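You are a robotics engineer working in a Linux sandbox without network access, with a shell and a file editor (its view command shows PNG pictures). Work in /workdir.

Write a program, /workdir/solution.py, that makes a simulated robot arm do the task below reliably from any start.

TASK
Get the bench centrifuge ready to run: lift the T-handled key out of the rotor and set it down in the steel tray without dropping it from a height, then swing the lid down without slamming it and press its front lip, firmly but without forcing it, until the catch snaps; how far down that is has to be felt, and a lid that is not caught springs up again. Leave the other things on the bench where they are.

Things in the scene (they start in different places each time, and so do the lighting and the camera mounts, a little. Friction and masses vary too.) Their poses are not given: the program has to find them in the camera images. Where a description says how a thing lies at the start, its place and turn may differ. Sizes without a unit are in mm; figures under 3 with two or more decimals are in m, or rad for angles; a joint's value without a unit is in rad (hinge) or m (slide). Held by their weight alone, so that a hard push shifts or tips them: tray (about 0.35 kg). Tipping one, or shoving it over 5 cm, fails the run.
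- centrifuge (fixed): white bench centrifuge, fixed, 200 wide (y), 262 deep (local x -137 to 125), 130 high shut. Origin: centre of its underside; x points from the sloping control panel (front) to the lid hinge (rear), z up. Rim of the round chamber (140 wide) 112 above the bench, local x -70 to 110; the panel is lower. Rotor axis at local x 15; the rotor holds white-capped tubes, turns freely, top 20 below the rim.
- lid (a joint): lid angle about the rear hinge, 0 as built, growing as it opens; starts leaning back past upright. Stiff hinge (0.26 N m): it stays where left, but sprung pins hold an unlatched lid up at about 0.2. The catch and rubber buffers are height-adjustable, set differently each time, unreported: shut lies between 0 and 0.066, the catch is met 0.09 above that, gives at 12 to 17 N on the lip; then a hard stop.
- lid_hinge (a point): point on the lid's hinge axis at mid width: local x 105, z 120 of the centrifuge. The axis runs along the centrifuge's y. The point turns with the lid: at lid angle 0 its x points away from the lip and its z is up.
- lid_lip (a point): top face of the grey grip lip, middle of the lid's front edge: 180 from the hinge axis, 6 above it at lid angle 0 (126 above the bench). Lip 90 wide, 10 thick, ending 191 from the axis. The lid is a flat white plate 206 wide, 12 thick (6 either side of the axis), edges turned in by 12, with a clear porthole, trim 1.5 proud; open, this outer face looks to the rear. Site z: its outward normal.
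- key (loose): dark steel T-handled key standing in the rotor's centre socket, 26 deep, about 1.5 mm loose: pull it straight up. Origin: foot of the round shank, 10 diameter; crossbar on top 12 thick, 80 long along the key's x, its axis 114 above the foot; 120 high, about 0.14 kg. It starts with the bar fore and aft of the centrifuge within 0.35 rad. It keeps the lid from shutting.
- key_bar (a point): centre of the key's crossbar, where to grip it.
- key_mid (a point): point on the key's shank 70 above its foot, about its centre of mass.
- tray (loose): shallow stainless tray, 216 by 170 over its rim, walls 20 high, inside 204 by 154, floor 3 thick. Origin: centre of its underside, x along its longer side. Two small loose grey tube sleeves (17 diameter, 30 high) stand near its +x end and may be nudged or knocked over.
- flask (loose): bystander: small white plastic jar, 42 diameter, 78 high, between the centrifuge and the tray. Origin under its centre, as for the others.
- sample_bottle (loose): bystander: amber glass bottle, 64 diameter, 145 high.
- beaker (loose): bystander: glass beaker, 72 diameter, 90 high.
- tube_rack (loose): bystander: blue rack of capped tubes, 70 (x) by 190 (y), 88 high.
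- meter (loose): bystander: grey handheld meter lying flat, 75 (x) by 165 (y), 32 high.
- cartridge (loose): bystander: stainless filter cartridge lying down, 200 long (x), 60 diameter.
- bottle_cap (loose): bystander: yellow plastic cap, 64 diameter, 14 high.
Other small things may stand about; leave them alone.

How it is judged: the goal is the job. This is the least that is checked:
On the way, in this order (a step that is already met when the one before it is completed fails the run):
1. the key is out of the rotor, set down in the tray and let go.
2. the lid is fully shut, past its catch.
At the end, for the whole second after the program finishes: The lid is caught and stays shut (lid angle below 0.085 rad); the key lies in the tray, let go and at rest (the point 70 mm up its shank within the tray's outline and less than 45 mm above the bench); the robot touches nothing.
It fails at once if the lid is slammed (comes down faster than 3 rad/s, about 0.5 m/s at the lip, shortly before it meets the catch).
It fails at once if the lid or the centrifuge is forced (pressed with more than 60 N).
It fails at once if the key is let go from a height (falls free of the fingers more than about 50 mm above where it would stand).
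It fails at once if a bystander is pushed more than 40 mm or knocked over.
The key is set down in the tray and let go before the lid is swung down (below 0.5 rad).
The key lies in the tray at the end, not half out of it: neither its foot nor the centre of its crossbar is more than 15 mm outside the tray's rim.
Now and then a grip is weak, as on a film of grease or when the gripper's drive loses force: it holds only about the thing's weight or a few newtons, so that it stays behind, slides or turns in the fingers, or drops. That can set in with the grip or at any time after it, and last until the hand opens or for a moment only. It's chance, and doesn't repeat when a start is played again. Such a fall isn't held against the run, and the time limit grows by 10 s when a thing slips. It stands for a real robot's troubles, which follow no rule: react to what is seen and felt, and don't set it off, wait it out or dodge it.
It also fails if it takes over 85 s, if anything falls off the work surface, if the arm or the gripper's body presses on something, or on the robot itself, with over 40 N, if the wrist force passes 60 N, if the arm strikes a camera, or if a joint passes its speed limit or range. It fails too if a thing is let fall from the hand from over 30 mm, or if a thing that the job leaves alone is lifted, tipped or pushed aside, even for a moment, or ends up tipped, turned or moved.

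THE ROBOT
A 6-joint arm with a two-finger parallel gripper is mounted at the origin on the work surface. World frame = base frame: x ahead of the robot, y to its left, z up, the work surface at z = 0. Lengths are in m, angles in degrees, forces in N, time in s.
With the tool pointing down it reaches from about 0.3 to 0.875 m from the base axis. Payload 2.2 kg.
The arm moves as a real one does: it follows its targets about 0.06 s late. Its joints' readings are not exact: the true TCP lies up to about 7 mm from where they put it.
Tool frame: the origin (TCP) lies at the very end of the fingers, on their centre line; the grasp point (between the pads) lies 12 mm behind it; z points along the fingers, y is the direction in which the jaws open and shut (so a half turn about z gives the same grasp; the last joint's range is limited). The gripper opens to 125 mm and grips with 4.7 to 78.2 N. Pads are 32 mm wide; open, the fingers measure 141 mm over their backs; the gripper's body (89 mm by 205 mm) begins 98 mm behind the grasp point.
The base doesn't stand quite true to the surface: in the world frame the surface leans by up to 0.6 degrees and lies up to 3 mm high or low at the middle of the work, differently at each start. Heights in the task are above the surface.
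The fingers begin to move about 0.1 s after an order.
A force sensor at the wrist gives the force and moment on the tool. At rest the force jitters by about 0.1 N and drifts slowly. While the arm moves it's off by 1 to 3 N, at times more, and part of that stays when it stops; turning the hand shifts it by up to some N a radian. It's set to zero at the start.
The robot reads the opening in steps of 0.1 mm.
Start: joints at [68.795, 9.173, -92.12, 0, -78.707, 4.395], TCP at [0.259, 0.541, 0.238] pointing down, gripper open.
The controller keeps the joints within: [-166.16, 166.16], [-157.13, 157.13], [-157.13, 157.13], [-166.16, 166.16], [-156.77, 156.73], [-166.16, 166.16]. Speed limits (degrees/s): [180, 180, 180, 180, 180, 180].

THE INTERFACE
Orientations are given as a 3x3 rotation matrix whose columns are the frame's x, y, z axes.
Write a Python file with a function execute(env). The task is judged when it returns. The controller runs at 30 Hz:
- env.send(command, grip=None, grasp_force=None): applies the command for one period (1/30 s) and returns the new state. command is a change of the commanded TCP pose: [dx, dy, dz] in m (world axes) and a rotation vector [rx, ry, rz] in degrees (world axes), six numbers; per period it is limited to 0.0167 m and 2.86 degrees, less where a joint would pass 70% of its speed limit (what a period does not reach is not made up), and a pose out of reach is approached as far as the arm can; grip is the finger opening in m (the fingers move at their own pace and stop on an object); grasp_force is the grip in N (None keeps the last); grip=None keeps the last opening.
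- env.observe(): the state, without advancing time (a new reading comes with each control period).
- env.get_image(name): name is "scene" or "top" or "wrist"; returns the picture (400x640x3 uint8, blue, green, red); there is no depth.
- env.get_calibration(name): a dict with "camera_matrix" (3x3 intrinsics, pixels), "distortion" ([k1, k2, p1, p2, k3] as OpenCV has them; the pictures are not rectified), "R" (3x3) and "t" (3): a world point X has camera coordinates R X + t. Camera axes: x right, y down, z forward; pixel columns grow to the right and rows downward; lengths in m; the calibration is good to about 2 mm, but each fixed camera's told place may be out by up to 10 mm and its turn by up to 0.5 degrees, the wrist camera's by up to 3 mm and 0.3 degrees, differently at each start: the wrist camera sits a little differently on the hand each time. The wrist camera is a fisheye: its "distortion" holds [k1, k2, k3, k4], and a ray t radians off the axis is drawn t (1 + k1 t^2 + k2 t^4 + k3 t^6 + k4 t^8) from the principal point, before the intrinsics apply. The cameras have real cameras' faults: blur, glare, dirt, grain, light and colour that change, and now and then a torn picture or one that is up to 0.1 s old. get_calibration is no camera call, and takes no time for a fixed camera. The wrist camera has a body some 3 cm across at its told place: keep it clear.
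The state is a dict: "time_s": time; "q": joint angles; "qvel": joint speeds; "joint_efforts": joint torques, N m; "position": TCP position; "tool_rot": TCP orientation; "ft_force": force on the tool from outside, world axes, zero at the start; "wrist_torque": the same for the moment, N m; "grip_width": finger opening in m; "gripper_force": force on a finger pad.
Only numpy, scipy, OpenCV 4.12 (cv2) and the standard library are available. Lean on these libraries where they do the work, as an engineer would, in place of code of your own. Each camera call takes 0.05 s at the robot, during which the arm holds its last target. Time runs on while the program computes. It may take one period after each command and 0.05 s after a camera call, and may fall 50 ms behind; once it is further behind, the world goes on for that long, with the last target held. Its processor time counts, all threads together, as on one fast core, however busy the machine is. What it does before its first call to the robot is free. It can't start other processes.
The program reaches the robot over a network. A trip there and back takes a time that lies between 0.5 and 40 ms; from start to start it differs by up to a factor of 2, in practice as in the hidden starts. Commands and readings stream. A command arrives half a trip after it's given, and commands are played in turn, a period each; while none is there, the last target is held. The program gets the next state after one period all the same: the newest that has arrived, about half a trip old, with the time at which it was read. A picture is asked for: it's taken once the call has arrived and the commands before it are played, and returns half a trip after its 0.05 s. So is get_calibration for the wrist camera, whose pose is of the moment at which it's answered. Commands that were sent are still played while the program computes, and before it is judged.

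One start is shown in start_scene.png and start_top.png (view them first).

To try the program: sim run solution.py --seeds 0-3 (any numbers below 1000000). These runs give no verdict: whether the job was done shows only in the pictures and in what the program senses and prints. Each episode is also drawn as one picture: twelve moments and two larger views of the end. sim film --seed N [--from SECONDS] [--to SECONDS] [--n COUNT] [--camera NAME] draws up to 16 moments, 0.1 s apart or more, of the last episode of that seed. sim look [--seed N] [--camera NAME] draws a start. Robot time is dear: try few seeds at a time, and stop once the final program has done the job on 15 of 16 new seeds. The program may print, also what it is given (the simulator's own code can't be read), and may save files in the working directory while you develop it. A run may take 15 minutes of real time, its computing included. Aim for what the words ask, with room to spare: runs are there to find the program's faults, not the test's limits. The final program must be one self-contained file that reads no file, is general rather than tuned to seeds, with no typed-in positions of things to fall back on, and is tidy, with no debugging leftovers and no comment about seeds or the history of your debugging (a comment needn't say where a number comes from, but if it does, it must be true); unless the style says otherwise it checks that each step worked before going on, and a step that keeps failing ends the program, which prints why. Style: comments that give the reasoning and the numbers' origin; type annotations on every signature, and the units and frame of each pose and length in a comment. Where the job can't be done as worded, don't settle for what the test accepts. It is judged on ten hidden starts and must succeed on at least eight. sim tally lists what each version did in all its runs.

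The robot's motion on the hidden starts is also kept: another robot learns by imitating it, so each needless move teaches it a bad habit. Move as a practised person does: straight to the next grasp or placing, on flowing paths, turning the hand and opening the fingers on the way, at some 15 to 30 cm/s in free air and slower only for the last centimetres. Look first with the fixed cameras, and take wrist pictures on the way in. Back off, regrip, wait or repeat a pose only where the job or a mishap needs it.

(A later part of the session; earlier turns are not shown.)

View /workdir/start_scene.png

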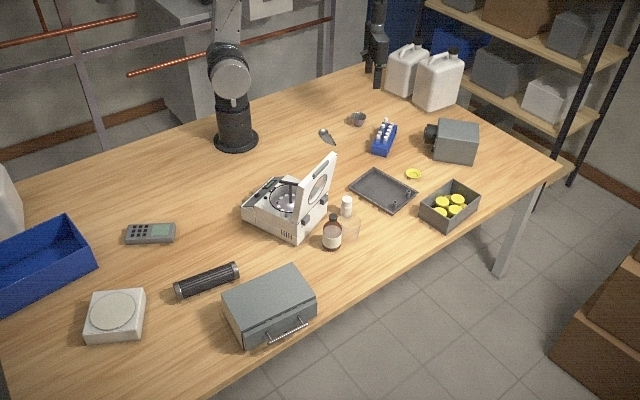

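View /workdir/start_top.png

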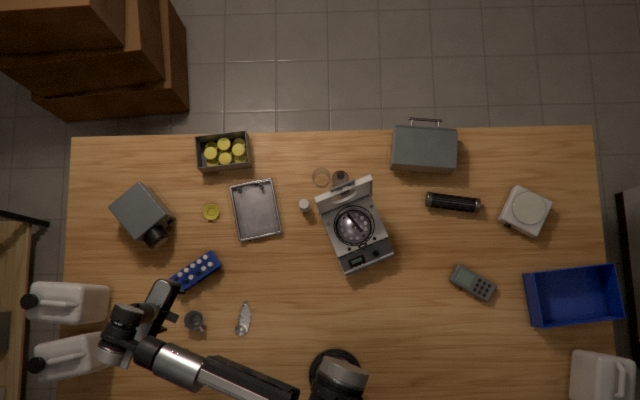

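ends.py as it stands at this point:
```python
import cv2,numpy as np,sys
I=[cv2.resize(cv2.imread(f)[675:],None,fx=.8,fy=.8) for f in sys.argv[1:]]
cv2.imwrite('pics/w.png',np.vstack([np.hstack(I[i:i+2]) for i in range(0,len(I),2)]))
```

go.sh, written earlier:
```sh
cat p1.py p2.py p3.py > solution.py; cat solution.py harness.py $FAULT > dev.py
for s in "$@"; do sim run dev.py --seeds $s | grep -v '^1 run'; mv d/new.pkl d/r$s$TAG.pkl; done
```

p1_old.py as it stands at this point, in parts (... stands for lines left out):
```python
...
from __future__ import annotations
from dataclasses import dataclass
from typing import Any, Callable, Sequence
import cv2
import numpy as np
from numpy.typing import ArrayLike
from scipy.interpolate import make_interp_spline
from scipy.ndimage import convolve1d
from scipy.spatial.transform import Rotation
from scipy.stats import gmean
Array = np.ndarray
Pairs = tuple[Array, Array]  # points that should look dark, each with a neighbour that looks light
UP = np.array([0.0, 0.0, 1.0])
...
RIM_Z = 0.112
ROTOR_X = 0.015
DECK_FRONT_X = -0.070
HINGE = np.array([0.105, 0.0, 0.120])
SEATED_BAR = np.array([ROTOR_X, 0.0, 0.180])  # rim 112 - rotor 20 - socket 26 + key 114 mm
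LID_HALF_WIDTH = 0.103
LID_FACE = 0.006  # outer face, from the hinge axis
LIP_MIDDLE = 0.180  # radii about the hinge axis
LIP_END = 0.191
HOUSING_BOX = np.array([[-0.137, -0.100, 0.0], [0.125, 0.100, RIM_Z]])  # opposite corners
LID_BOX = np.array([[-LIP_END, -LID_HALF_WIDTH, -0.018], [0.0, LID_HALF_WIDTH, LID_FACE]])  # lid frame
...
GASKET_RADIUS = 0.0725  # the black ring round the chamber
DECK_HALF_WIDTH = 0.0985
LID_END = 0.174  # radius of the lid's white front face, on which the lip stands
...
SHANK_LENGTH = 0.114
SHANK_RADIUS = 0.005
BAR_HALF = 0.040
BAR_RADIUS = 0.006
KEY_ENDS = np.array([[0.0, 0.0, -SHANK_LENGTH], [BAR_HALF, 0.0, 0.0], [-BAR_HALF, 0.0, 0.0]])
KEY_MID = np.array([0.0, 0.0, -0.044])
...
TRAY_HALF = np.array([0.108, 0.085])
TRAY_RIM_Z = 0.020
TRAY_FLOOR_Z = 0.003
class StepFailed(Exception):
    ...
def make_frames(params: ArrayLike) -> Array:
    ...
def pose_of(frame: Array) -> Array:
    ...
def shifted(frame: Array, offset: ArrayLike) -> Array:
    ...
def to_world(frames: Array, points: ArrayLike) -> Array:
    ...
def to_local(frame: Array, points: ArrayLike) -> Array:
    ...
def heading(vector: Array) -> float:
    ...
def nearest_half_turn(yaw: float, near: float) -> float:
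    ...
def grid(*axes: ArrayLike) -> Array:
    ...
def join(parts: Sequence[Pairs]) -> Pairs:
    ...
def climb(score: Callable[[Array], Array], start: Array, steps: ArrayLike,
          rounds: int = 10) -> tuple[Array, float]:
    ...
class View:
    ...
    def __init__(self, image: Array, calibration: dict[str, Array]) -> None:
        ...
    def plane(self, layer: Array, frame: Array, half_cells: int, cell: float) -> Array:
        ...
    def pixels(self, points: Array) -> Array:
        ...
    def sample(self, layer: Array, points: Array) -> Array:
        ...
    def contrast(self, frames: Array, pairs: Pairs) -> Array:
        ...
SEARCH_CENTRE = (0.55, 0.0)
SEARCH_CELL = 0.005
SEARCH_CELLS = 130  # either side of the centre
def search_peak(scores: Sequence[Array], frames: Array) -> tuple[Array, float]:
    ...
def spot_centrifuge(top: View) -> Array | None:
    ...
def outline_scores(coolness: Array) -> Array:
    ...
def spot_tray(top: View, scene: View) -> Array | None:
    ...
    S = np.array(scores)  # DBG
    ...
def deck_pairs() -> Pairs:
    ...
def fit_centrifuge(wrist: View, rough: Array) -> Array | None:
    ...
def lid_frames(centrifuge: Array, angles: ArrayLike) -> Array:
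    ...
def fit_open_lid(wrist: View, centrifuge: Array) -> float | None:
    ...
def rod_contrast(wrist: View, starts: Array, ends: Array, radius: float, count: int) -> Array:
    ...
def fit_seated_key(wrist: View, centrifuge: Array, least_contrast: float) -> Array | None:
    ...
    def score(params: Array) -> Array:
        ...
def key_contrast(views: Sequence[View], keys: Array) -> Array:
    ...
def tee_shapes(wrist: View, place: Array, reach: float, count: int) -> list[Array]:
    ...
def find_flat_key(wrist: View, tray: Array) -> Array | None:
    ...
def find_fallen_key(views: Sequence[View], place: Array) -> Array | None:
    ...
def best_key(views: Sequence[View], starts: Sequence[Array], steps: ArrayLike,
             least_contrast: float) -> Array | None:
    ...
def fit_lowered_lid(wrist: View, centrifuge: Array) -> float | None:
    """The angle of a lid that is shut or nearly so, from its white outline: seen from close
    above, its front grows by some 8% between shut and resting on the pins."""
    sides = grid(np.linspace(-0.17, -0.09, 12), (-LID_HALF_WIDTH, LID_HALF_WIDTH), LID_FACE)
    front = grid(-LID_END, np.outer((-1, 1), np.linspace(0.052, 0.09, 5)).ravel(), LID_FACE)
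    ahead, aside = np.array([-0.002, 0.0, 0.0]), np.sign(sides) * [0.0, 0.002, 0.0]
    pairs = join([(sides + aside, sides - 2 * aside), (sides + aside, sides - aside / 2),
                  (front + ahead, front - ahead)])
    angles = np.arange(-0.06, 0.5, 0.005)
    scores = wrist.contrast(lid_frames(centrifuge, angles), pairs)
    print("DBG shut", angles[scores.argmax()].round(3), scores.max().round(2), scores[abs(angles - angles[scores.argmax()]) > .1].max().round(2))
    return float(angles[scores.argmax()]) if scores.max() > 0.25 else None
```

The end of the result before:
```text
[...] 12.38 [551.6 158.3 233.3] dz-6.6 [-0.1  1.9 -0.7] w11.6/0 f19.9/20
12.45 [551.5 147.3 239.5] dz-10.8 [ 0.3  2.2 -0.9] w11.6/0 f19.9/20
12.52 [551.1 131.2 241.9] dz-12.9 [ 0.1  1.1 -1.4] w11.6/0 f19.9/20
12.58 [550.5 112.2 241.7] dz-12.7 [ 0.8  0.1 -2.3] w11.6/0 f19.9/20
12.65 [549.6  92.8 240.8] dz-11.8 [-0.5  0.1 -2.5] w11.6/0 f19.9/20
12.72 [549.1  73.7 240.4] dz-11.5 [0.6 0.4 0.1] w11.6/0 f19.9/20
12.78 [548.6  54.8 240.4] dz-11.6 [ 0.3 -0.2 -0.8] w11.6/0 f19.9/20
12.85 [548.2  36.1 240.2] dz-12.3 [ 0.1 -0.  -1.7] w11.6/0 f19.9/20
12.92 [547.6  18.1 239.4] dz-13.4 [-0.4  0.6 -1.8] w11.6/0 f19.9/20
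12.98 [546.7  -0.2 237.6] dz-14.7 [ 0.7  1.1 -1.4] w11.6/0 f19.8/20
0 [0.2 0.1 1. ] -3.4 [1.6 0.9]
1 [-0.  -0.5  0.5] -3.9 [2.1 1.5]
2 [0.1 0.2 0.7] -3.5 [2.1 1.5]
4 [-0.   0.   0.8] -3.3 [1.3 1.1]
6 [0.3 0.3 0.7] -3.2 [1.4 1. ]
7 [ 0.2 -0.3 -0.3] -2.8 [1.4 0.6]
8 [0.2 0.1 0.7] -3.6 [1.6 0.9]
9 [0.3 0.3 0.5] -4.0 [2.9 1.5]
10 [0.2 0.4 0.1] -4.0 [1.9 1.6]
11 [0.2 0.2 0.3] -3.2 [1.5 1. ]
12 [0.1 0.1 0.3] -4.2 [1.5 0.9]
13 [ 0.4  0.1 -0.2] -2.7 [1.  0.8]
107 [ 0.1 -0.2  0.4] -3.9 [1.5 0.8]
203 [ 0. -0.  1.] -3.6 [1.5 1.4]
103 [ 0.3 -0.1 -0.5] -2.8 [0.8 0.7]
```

```bash
cd /workdir; sed -i 's/^KEY_TRIES = 4/KEY_TRIES = 6/' p3.py; sed -i 's/np.arange(-0.06, 0.5, 0.005)/np.arange(-0.1, 0.5, 0.005)/' p1.py; cat p1.py p2.py p3.py | grep -v DBG > solution.py
python3 - <<'E'
import ast,re
s=open('solution.py').read();t=ast.parse(s)
names=[n.name for n in ast.walk(t) if isinstance(n,(ast.FunctionDef,ast.ClassDef))]+[x.id for n in t.body if isinstance(n,ast.Assign) for x in n.targets]+[a.asname or a.name for n in t.body if isinstance(n,(ast.Import,ast.ImportFrom)) for a in n.names]
print('unused',[n for n in names if len(re.findall(r'\b'+n+r'\b',s))<2])
print('untyped',[n.name for n in ast.walk(t) if isinstance(n,ast.FunctionDef) and (n.returns is None or any(a.annotation is None and a.arg!='self' for a in n.args.args))], re.findall('seed|DBG|mark\(',s))
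E
sed -n 1,62p solution.py; sim run solution.py --seeds 300-315 | grep -v printed | tee final.log | grep -v drawn; F=$(grep -o '/workdir/pics/.*png' final.log); python3 ends.py $(echo "$F" | head -8); cp pics/w.png pics/w1.png; python3 ends.py $(echo "$F" | tail -8)
```

View /workdir/pics/w1.png

View /workdir/pics/w.png

```text
unused ['execute', 'annotations']
untyped [] []
"""Get the bench centrifuge ready: lay its key in the tray, then shut and latch its lid.

Lengths are in m, angles in rad, forces in N, times in s. Positions are in the world (base)
frame unless a comment names another. A "frame" is a 4x4 matrix that takes a thing's own
coordinates to the world's. The hand's frame has its origin at the TCP, z up along the fingers
towards the wrist, y along the jaws' travel and x towards the camera: with no pitch or roll the
fingers point straight down, and positive pitch leans the wrist towards the hand's +x.
"""
from __future__ import annotations

from dataclasses import dataclass
from typing import Any, Callable, Sequence

import cv2
import numpy as np
from numpy.typing import ArrayLike
from scipy.interpolate import make_interp_spline
from scipy.ndimage import convolve1d
from scipy.spatial.transform import Rotation
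from scipy.stats import gmean

Array = np.ndarray
Pairs = tuple[Array, Array]  # points that should look dark, each with a neighbour that looks light

UP = np.array([0.0, 0.0, 1.0])

# Centrifuge, in its own frame, from the task's description.
RIM_Z = 0.112
ROTOR_X = 0.015
DECK_FRONT_X = -0.070
HINGE = np.array([0.105, 0.0, 0.120])
SEATED_BAR = np.array([ROTOR_X, 0.0, 0.180])  # rim 112 - rotor 20 - socket 26 + key 114 mm
LID_HALF_WIDTH = 0.103
LID_FACE = 0.006  # outer face, from the hinge axis
LIP_MIDDLE = 0.180  # radii about the hinge axis
LIP_END = 0.191
HOUSING_BOX = np.array([[-0.137, -0.100, 0.0], [0.125, 0.100, RIM_Z]])  # opposite corners
LID_BOX = np.array([[-LIP_END, -LID_HALF_WIDTH, -0.018], [0.0, LID_HALF_WIDTH, LID_FACE]])  # lid frame
# Centrifuge, in its own frame, measured in wrist pictures.
GASKET_RADIUS = 0.0725  # the black ring round the chamber
DECK_HALF_WIDTH = 0.0985
LID_END = 0.174  # radius of the lid's white front face, on which the lip stands

# Key, from the task's description. Its frame here has the origin at the centre of the
# crossbar, x along the bar, and the foot on -z.
SHANK_LENGTH = 0.114
SHANK_RADIUS = 0.005
BAR_HALF = 0.040
BAR_RADIUS = 0.006
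KEY_ENDS = np.array([[0.0, 0.0, -SHANK_LENGTH], [BAR_HALF, 0.0, 0.0], [-BAR_HALF, 0.0, 0.0]])
KEY_MID = np.array([0.0, 0.0, -0.044])

# Tray, in its own frame, from the task's description.
TRAY_HALF = np.array([0.108, 0.085])
TRAY_RIM_Z = 0.020
TRAY_FLOOR_Z = 0.003


class StepFailed(Exception):
    """A step cannot be completed; the message says why."""


seed 300: ran (19.67 s, 0.19 s of it while the program computed)
  peaks (forces smoothed over 0.04 s; joint_speed as a share of its limit): {'wrist_N': 15.73, 'joint_speed': 0.38}
    Done: the key lies in the tray and the lid is caught.
seed 301: ran (18.8 s, 0.2 s of it while the program computed)
  peaks (forces smoothed over 0.04 s; joint_speed as a share of its limit): {'wrist_N': 18.31, 'joint_speed': 0.54}
    Done: the key lies in the tray and the lid is caught.
seed 302: ran (21.12 s, 0.23 s of it while the program computed)
  peaks (forces smoothed over 0.04 s; joint_speed as a share of its limit): {'wrist_N': 16.13, 'joint_speed': 0.33}
    Done: the key lies in the tray and the lid is caught.
seed 303: ran (20.84 s, 0.2 s of it while the program computed)
  peaks (forces smoothed over 0.04 s; joint_speed as a share of its limit): {'wrist_N': 17.27, 'joint_speed': 0.37}
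    Done: the key lies in the tray and the lid is caught.
seed 304: ran (20.42 s, 0.23 s of it while the program computed)
  peaks (forces smoothed over 0.04 s; joint_speed as a share of its limit): {'wrist_N': 22.67, 'joint_speed': 0.24}
    Done: the key lies in the tray and the lid is caught.
seed 305: ran (19.84 s, 0.17 s of it while the program computed)
  peaks (forces smoothed over 0.04 s; joint_speed as a share of its limit): {'wrist_N': 23.24, 'joint_speed': 0.36}
    Done: the key lies in the tray and the lid is caught.
seed 306: ran (18.98 s, 0.2 s of it while the program computed)
  peaks (forces smoothed over 0.04 s; joint_speed as a share of its limit): {'wrist_N': 16.54, 'joint_speed': 0.56}
    Done: the key lies in the tray and the lid is caught.
seed 307: ran (18.27 s, 0.19 s of it while the program computed)
  peaks (forces smoothed over 0.04 s; joint_speed as a share of its limit): {'wrist_N': 15.79, 'joint_speed': 0.4}
    Done: the key lies in the tray and the lid is caught.
seed 308: ran (20.82 s, 0.22 s of it while the program computed)
  peaks (forces smoothed over 0.04 s; joint_speed as a share of its limit): {'wrist_N': 17.65, 'joint_speed': 0.37}
    Done: the key lies in the tray and the lid is caught.
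seed 309: ran (24.05 s, 0.23 s of it while the program computed)
  peaks (forces smoothed over 0.04 s; joint_speed as a share of its limit): {'wrist_N': 17.58, 'joint_speed': 0.53}
    The key is neither held nor seen in the tray; looking for it.
    Done: the key lies in the tray and the lid is caught.
seed 310: ran (19.78 s, 0.2 s of it while the program computed)
  peaks (forces smoothed over 0.04 s; joint_speed as a share of its limit): {'wrist_N': 16.64, 'joint_speed': 0.27}
    Done: the key lies in the tray and the lid is caught.
seed 311: ran (19.56 s, 0.23 s of it while the program computed)
  peaks (forces smoothed over 0.04 s; joint_speed as a share of its limit): {'wrist_N': 15.29, 'joint_speed': 0.26}
    Done: the key lies in the tray and the lid is caught.
seed 312: ran (18.43 s, 0.22 s of it while the program computed)
  peaks (forces smoothed over 0.04 s; joint_speed as a share of its limit): {'wrist_N': 15.87, 'joint_speed': 0.51}
    Done: the key lies in the tray and the lid is caught.
seed 313: ran (18.41 s, 0.23 s of it while the program computed)
  peaks (forces smoothed over 0.04 s; joint_speed as a share of its limit): {'wrist_N': 18.34, 'joint_speed': 0.41}
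    Done: the key lies in the tray and the lid is caught.
seed 314: ran (20.23 s, 0.22 s of it while the program computed)
  peaks (forces smoothed over 0.04 s; joint_speed as a share of its limit): {'wrist_N': 16.69, 'joint_speed': 0.49}
    Done: the key lies in the tray and the lid is caught.
seed 315: ran (19.27 s, 0.22 s of it while the program computed)
  peaks (forces smoothed over 0.04 s; joint_speed as a share of its limit): {'wrist_N': 14.28, 'joint_speed': 0.29}
    Done: the key lies in the tray and the lid is caught.
16 run
<stdin>:5: SyntaxWarning: invalid escape sequence '\('
```

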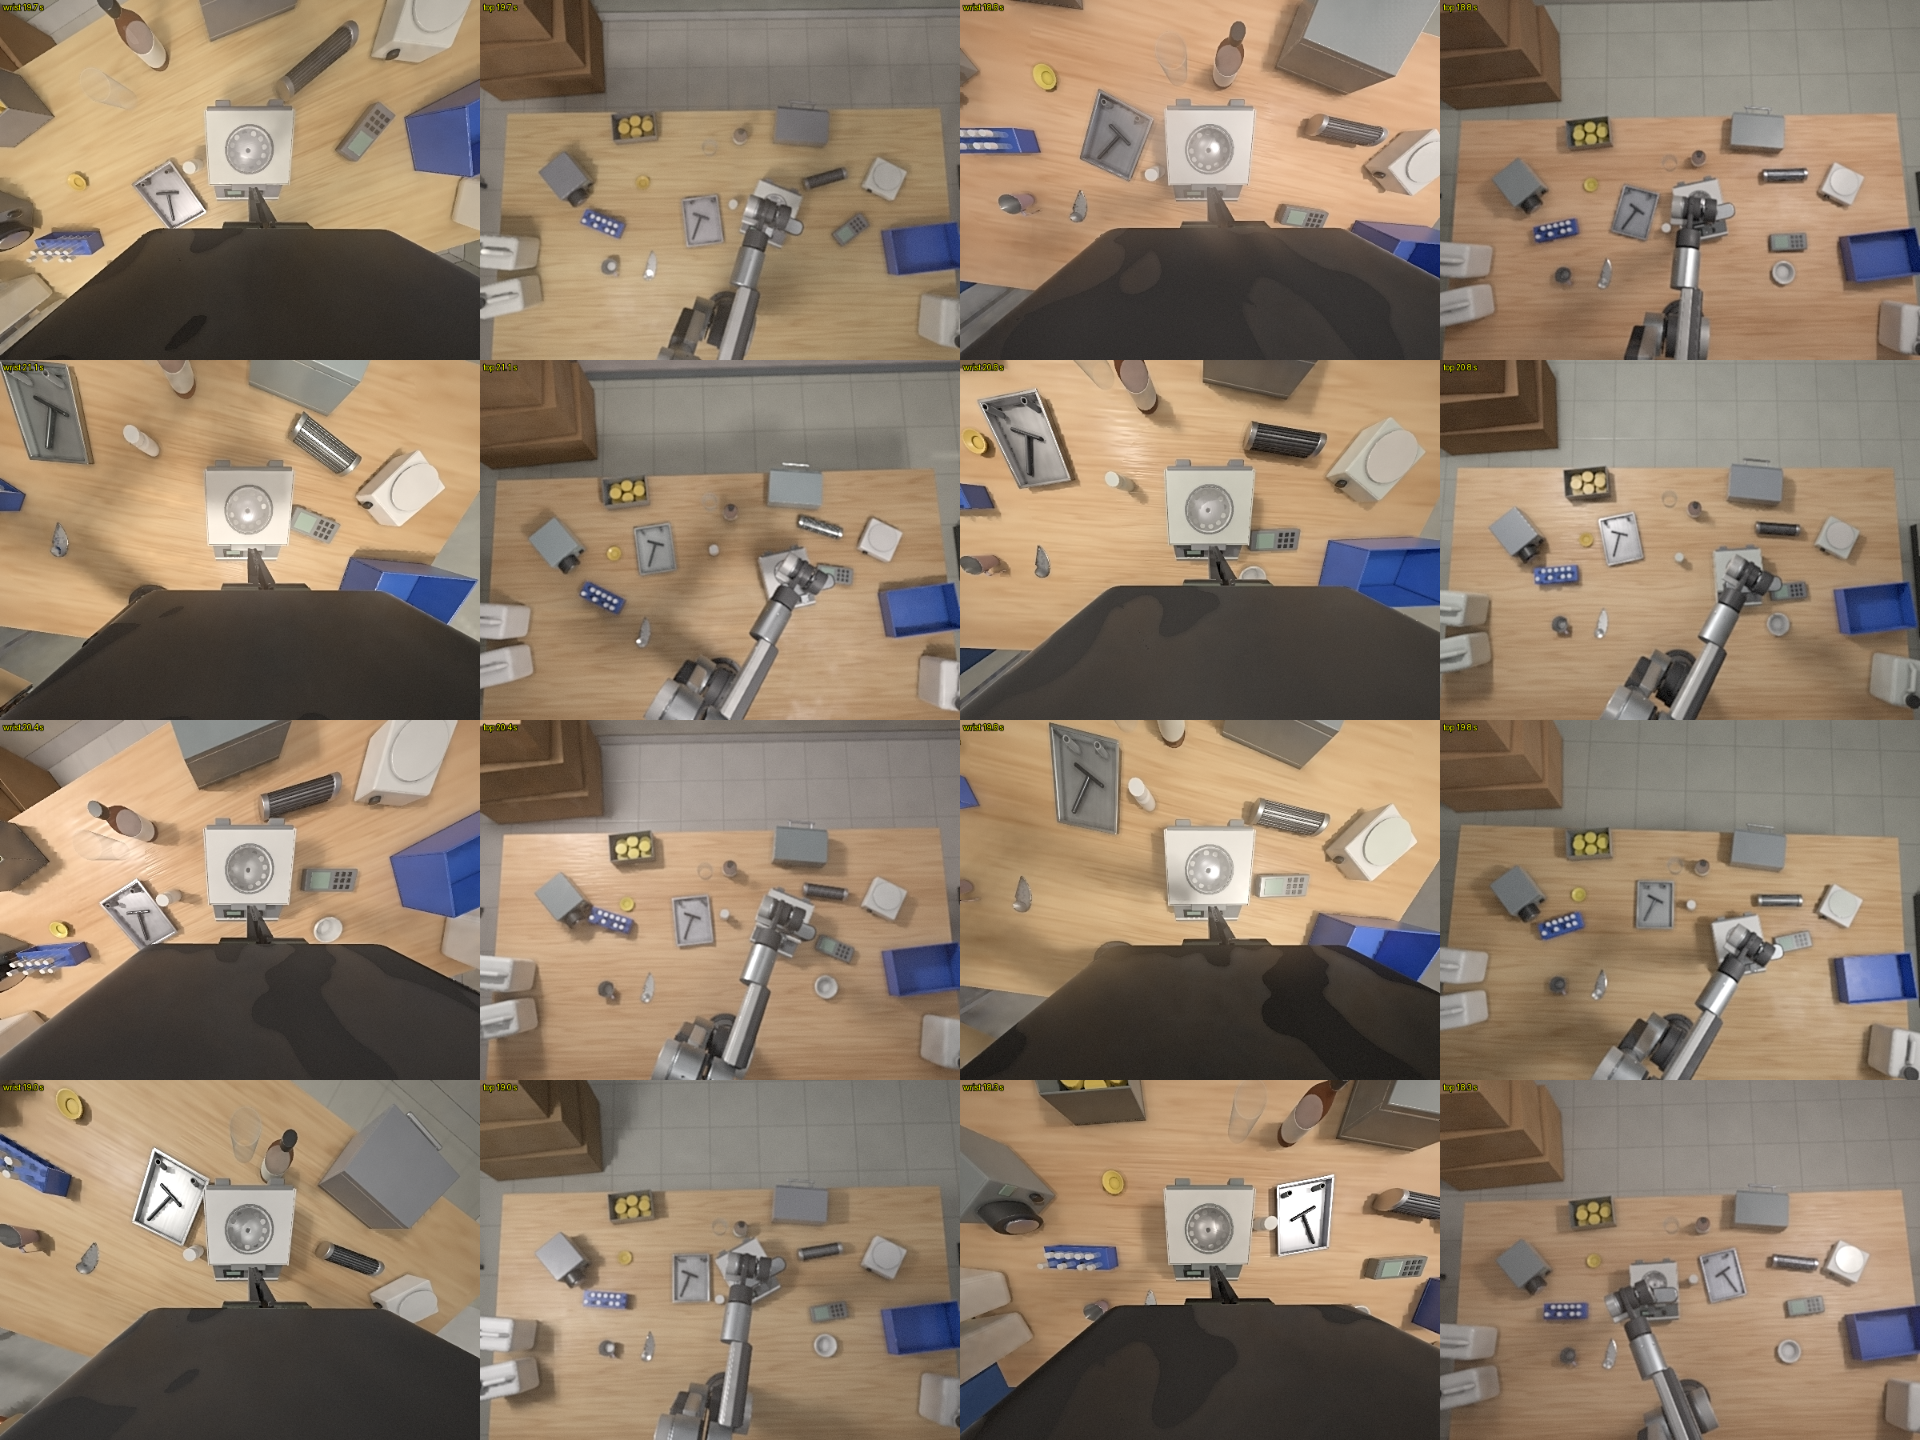

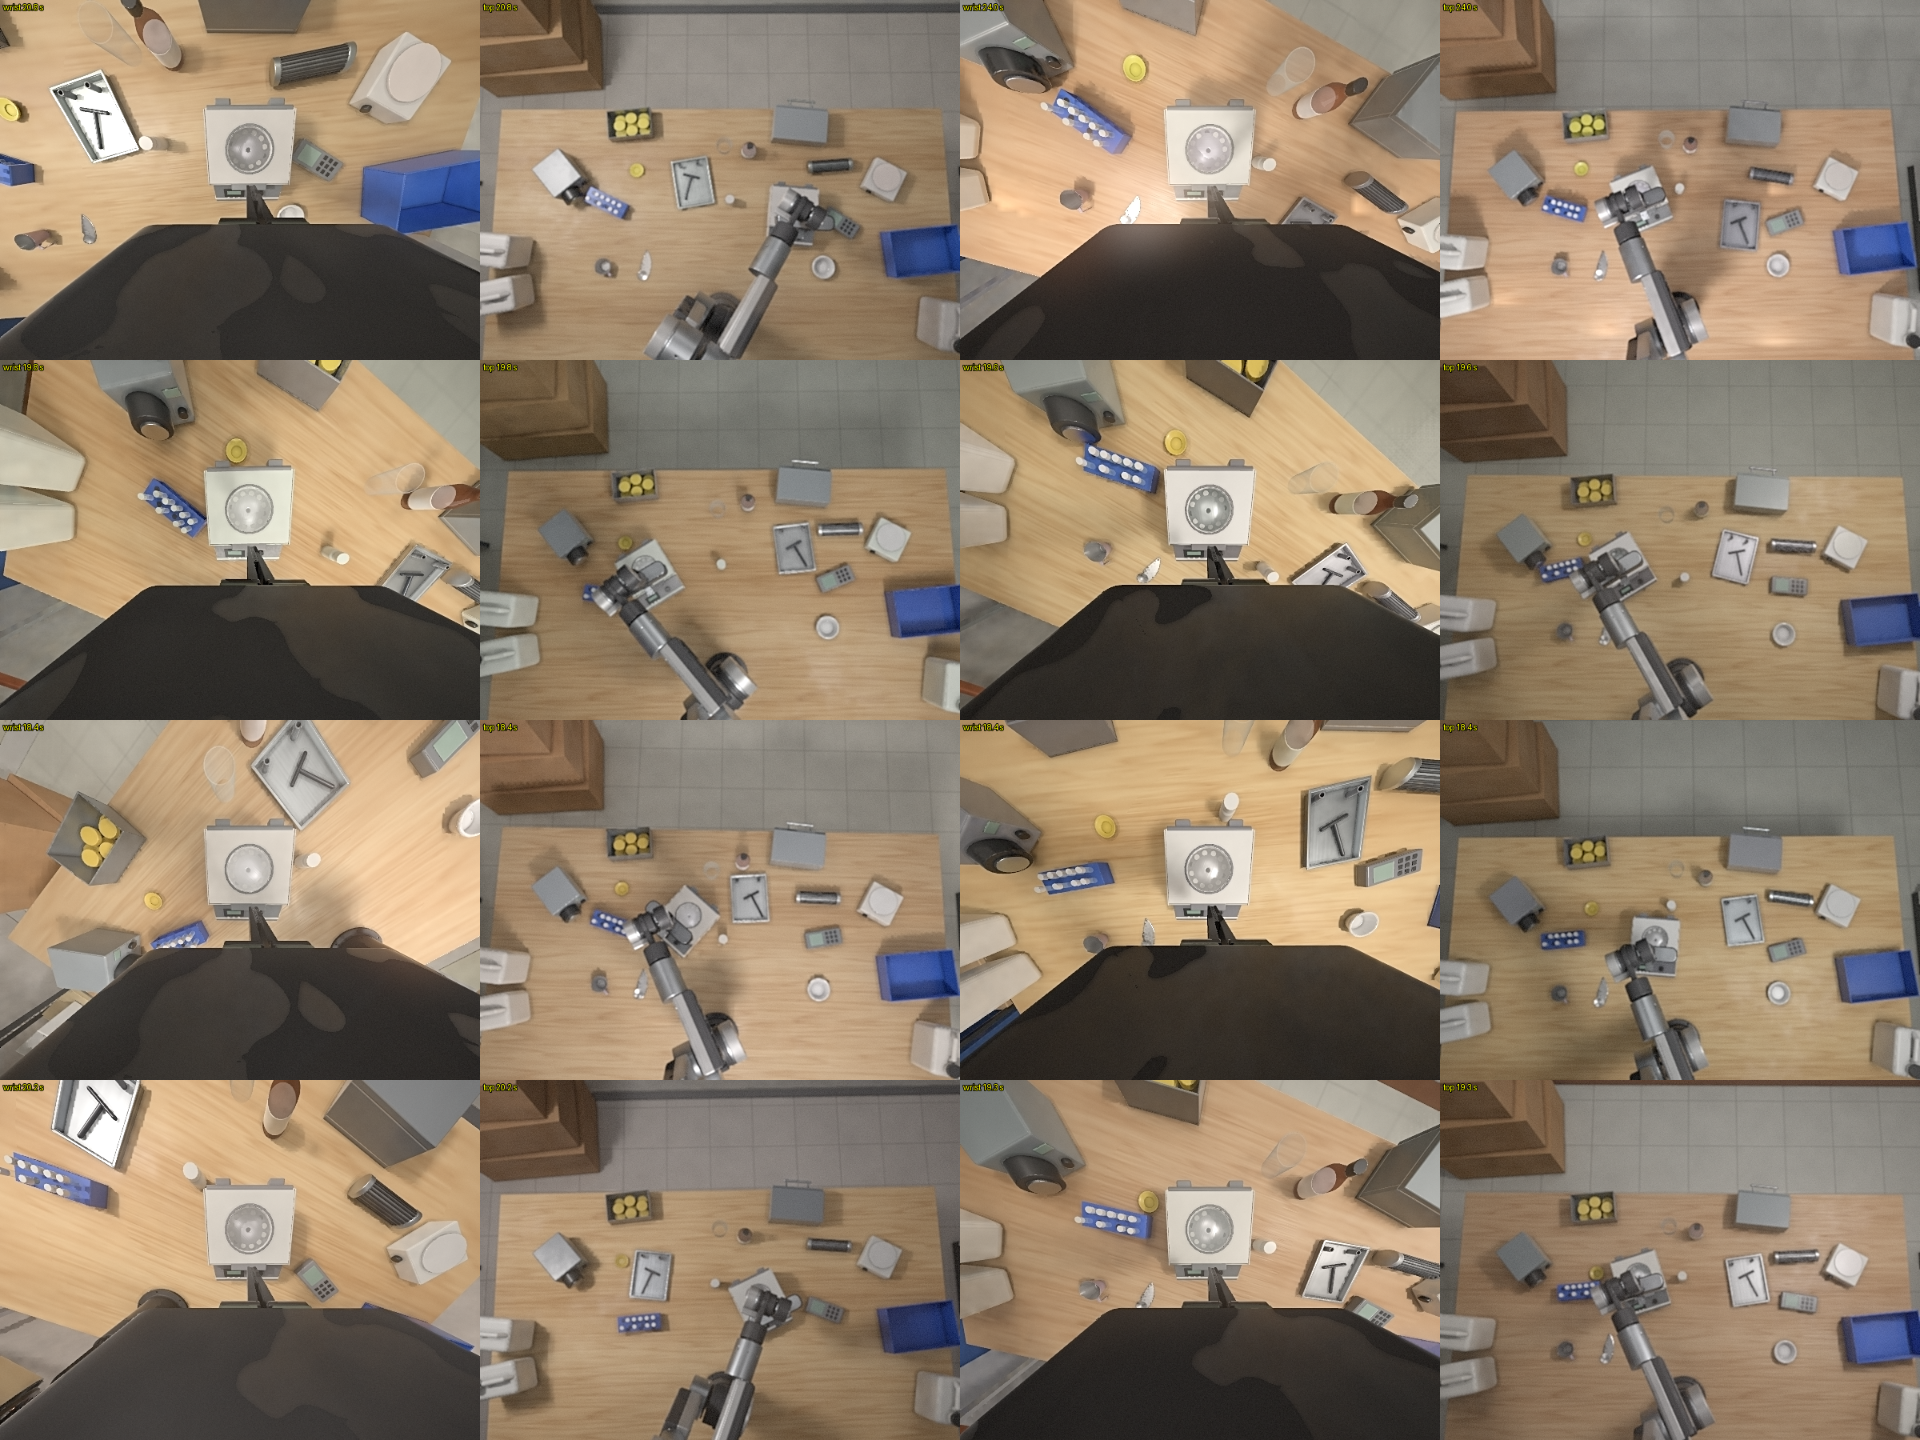

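```bash
cd /workdir; a=$(sim film --seed 309 --from 4.2 --to 9.2 --n 8 --camera wrist | grep -o '/.*png'); b=$(sim film --seed 312 --from 6 --to 11 --n 8 --camera scene| grep -o '/.*png'); python3 -c "
import cv2,numpy as np;cv2.imwrite('pics/w.png',cv2.resize(np.vstack([cv2.imread('$a'),cv2.imread('$b')]),None,fx=1.6,fy=1.6,interpolation=2))"; sim tally | tail -12; mkdir -p dev; mv p1*.py p2.py p3.py t?.py tri.py show.py mock.py ends.py fault.py harness.py dev.py cap.py ex1.py kin.py meas.py mont.py go.sh mk.sh final.log d dev/; rm -rf __pycache__; ls
```

View /workdir/pics/w.png

```text
version 16, dev.py: 1 runs, on seeds 10; peak wrist force 22 N, highest fall 40 mm, largest shift of a thing to be left alone 1 mm
version 17, dev.py: 1 runs, on seeds 14; peak wrist force 25 N, highest fall 0 mm, largest shift of a thing to be left alone 0 mm
version 18, solution.py: 8 runs, on seeds 100-107; peak wrist force 21 N, highest fall 0 mm, largest shift of a thing to be left alone 0 mm
version 19, dev.py: 1 runs, on seeds 107; peak wrist force 24 N, highest fall 0 mm, largest shift of a thing to be left alone 0 mm
version 20, dev.py: 1 runs, on seeds 107; peak wrist force 19 N, highest fall 0 mm, largest shift of a thing to be left alone 0 mm
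version 21, dev.py: 1 runs, on seeds 9; peak wrist force 17 N, highest fall 101 mm, largest shift of a thing to be left alone 1 mm
version 22, dev.py: 1 runs, on seeds 4; peak wrist force 15 N, highest fall 14 mm, largest shift of a thing to be left alone 0 mm
version 23, dev.py: 1 runs, on seeds 11; peak wrist force 4 N, highest fall 25 mm, largest shift of a thing to be left alone 0 mm
version 24, solution.py: 16 runs, on seeds 200-215; peak wrist force 24 N, highest fall 0 mm, largest shift of a thing to be left alone 0 mm
version 25, dev.py: 2 runs, on seeds 203,206; peak wrist force 21 N, highest fall 0 mm, largest shift of a thing to be left alone 0 mm
version 26, dev.py: 1 runs, on seeds 103; peak wrist force 15 N, highest fall 0 mm, largest shift of a thing to be left alone 0 mm
version 27, solution.py as it stands: 16 runs, on seeds 300-315; peak wrist force 23 N, highest fall 0 mm, largest shift of a thing to be left alone 0 mm
dev
pics
solution.py
start_scene.png
start_top.png
```

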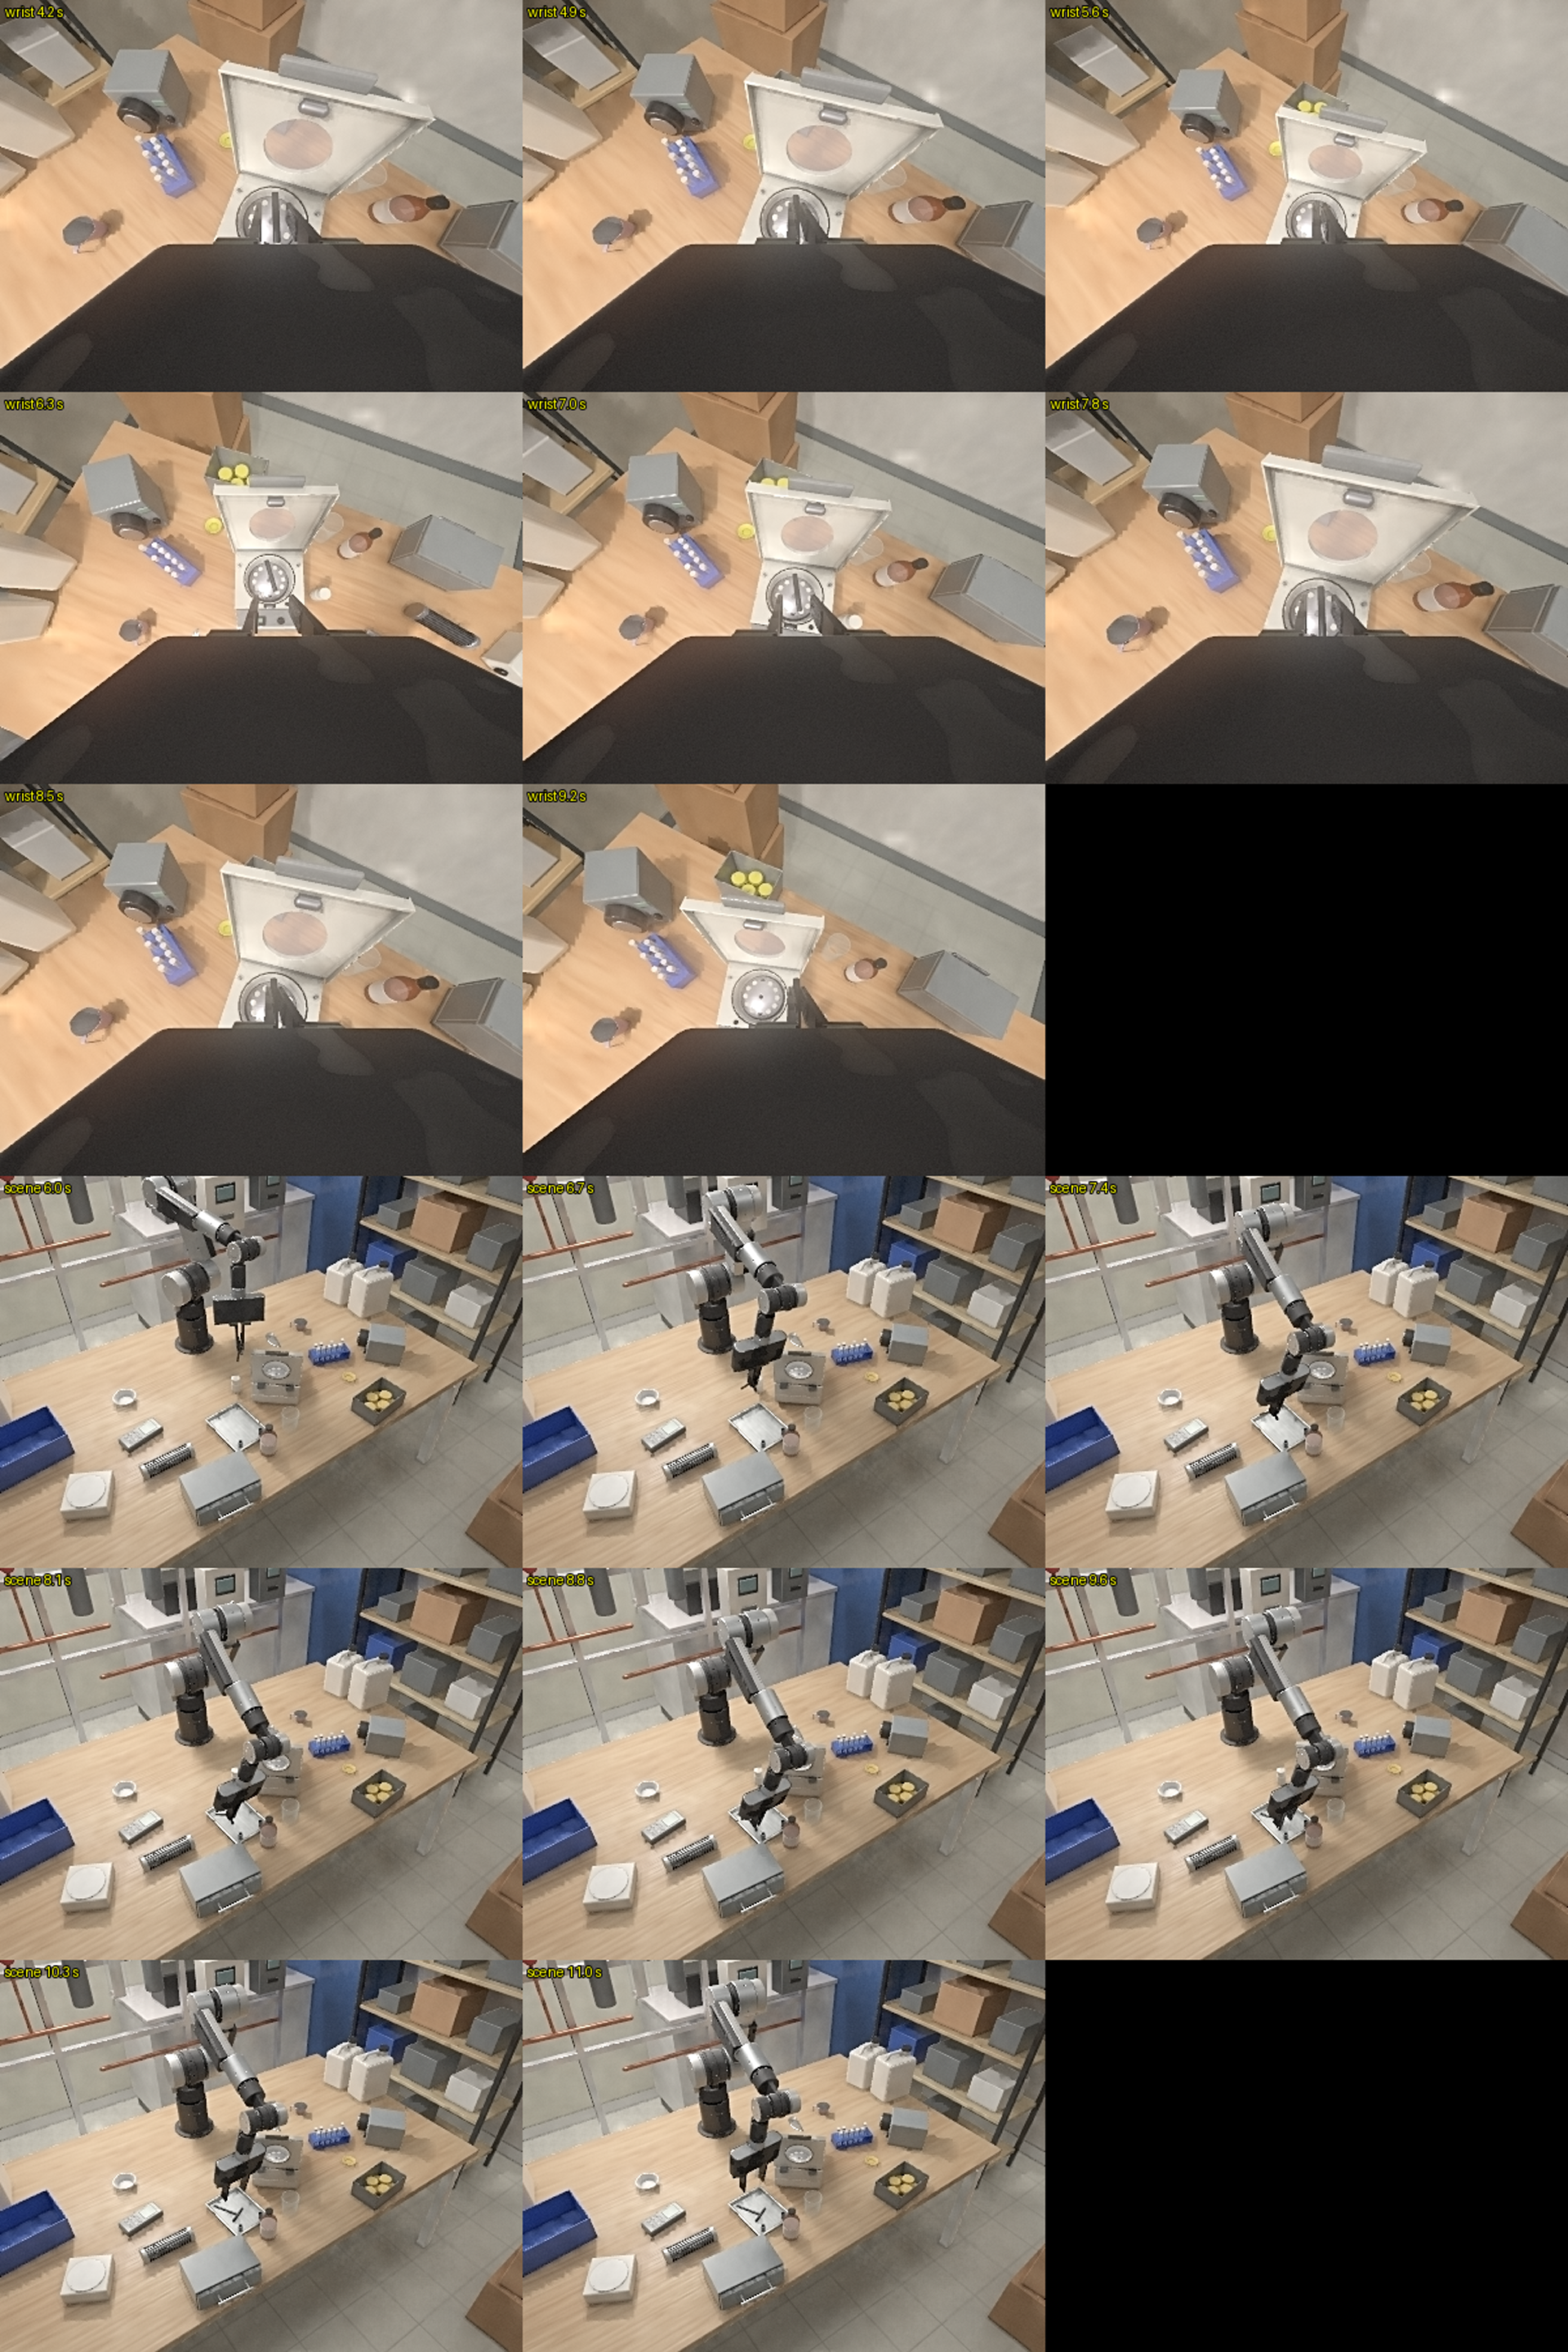

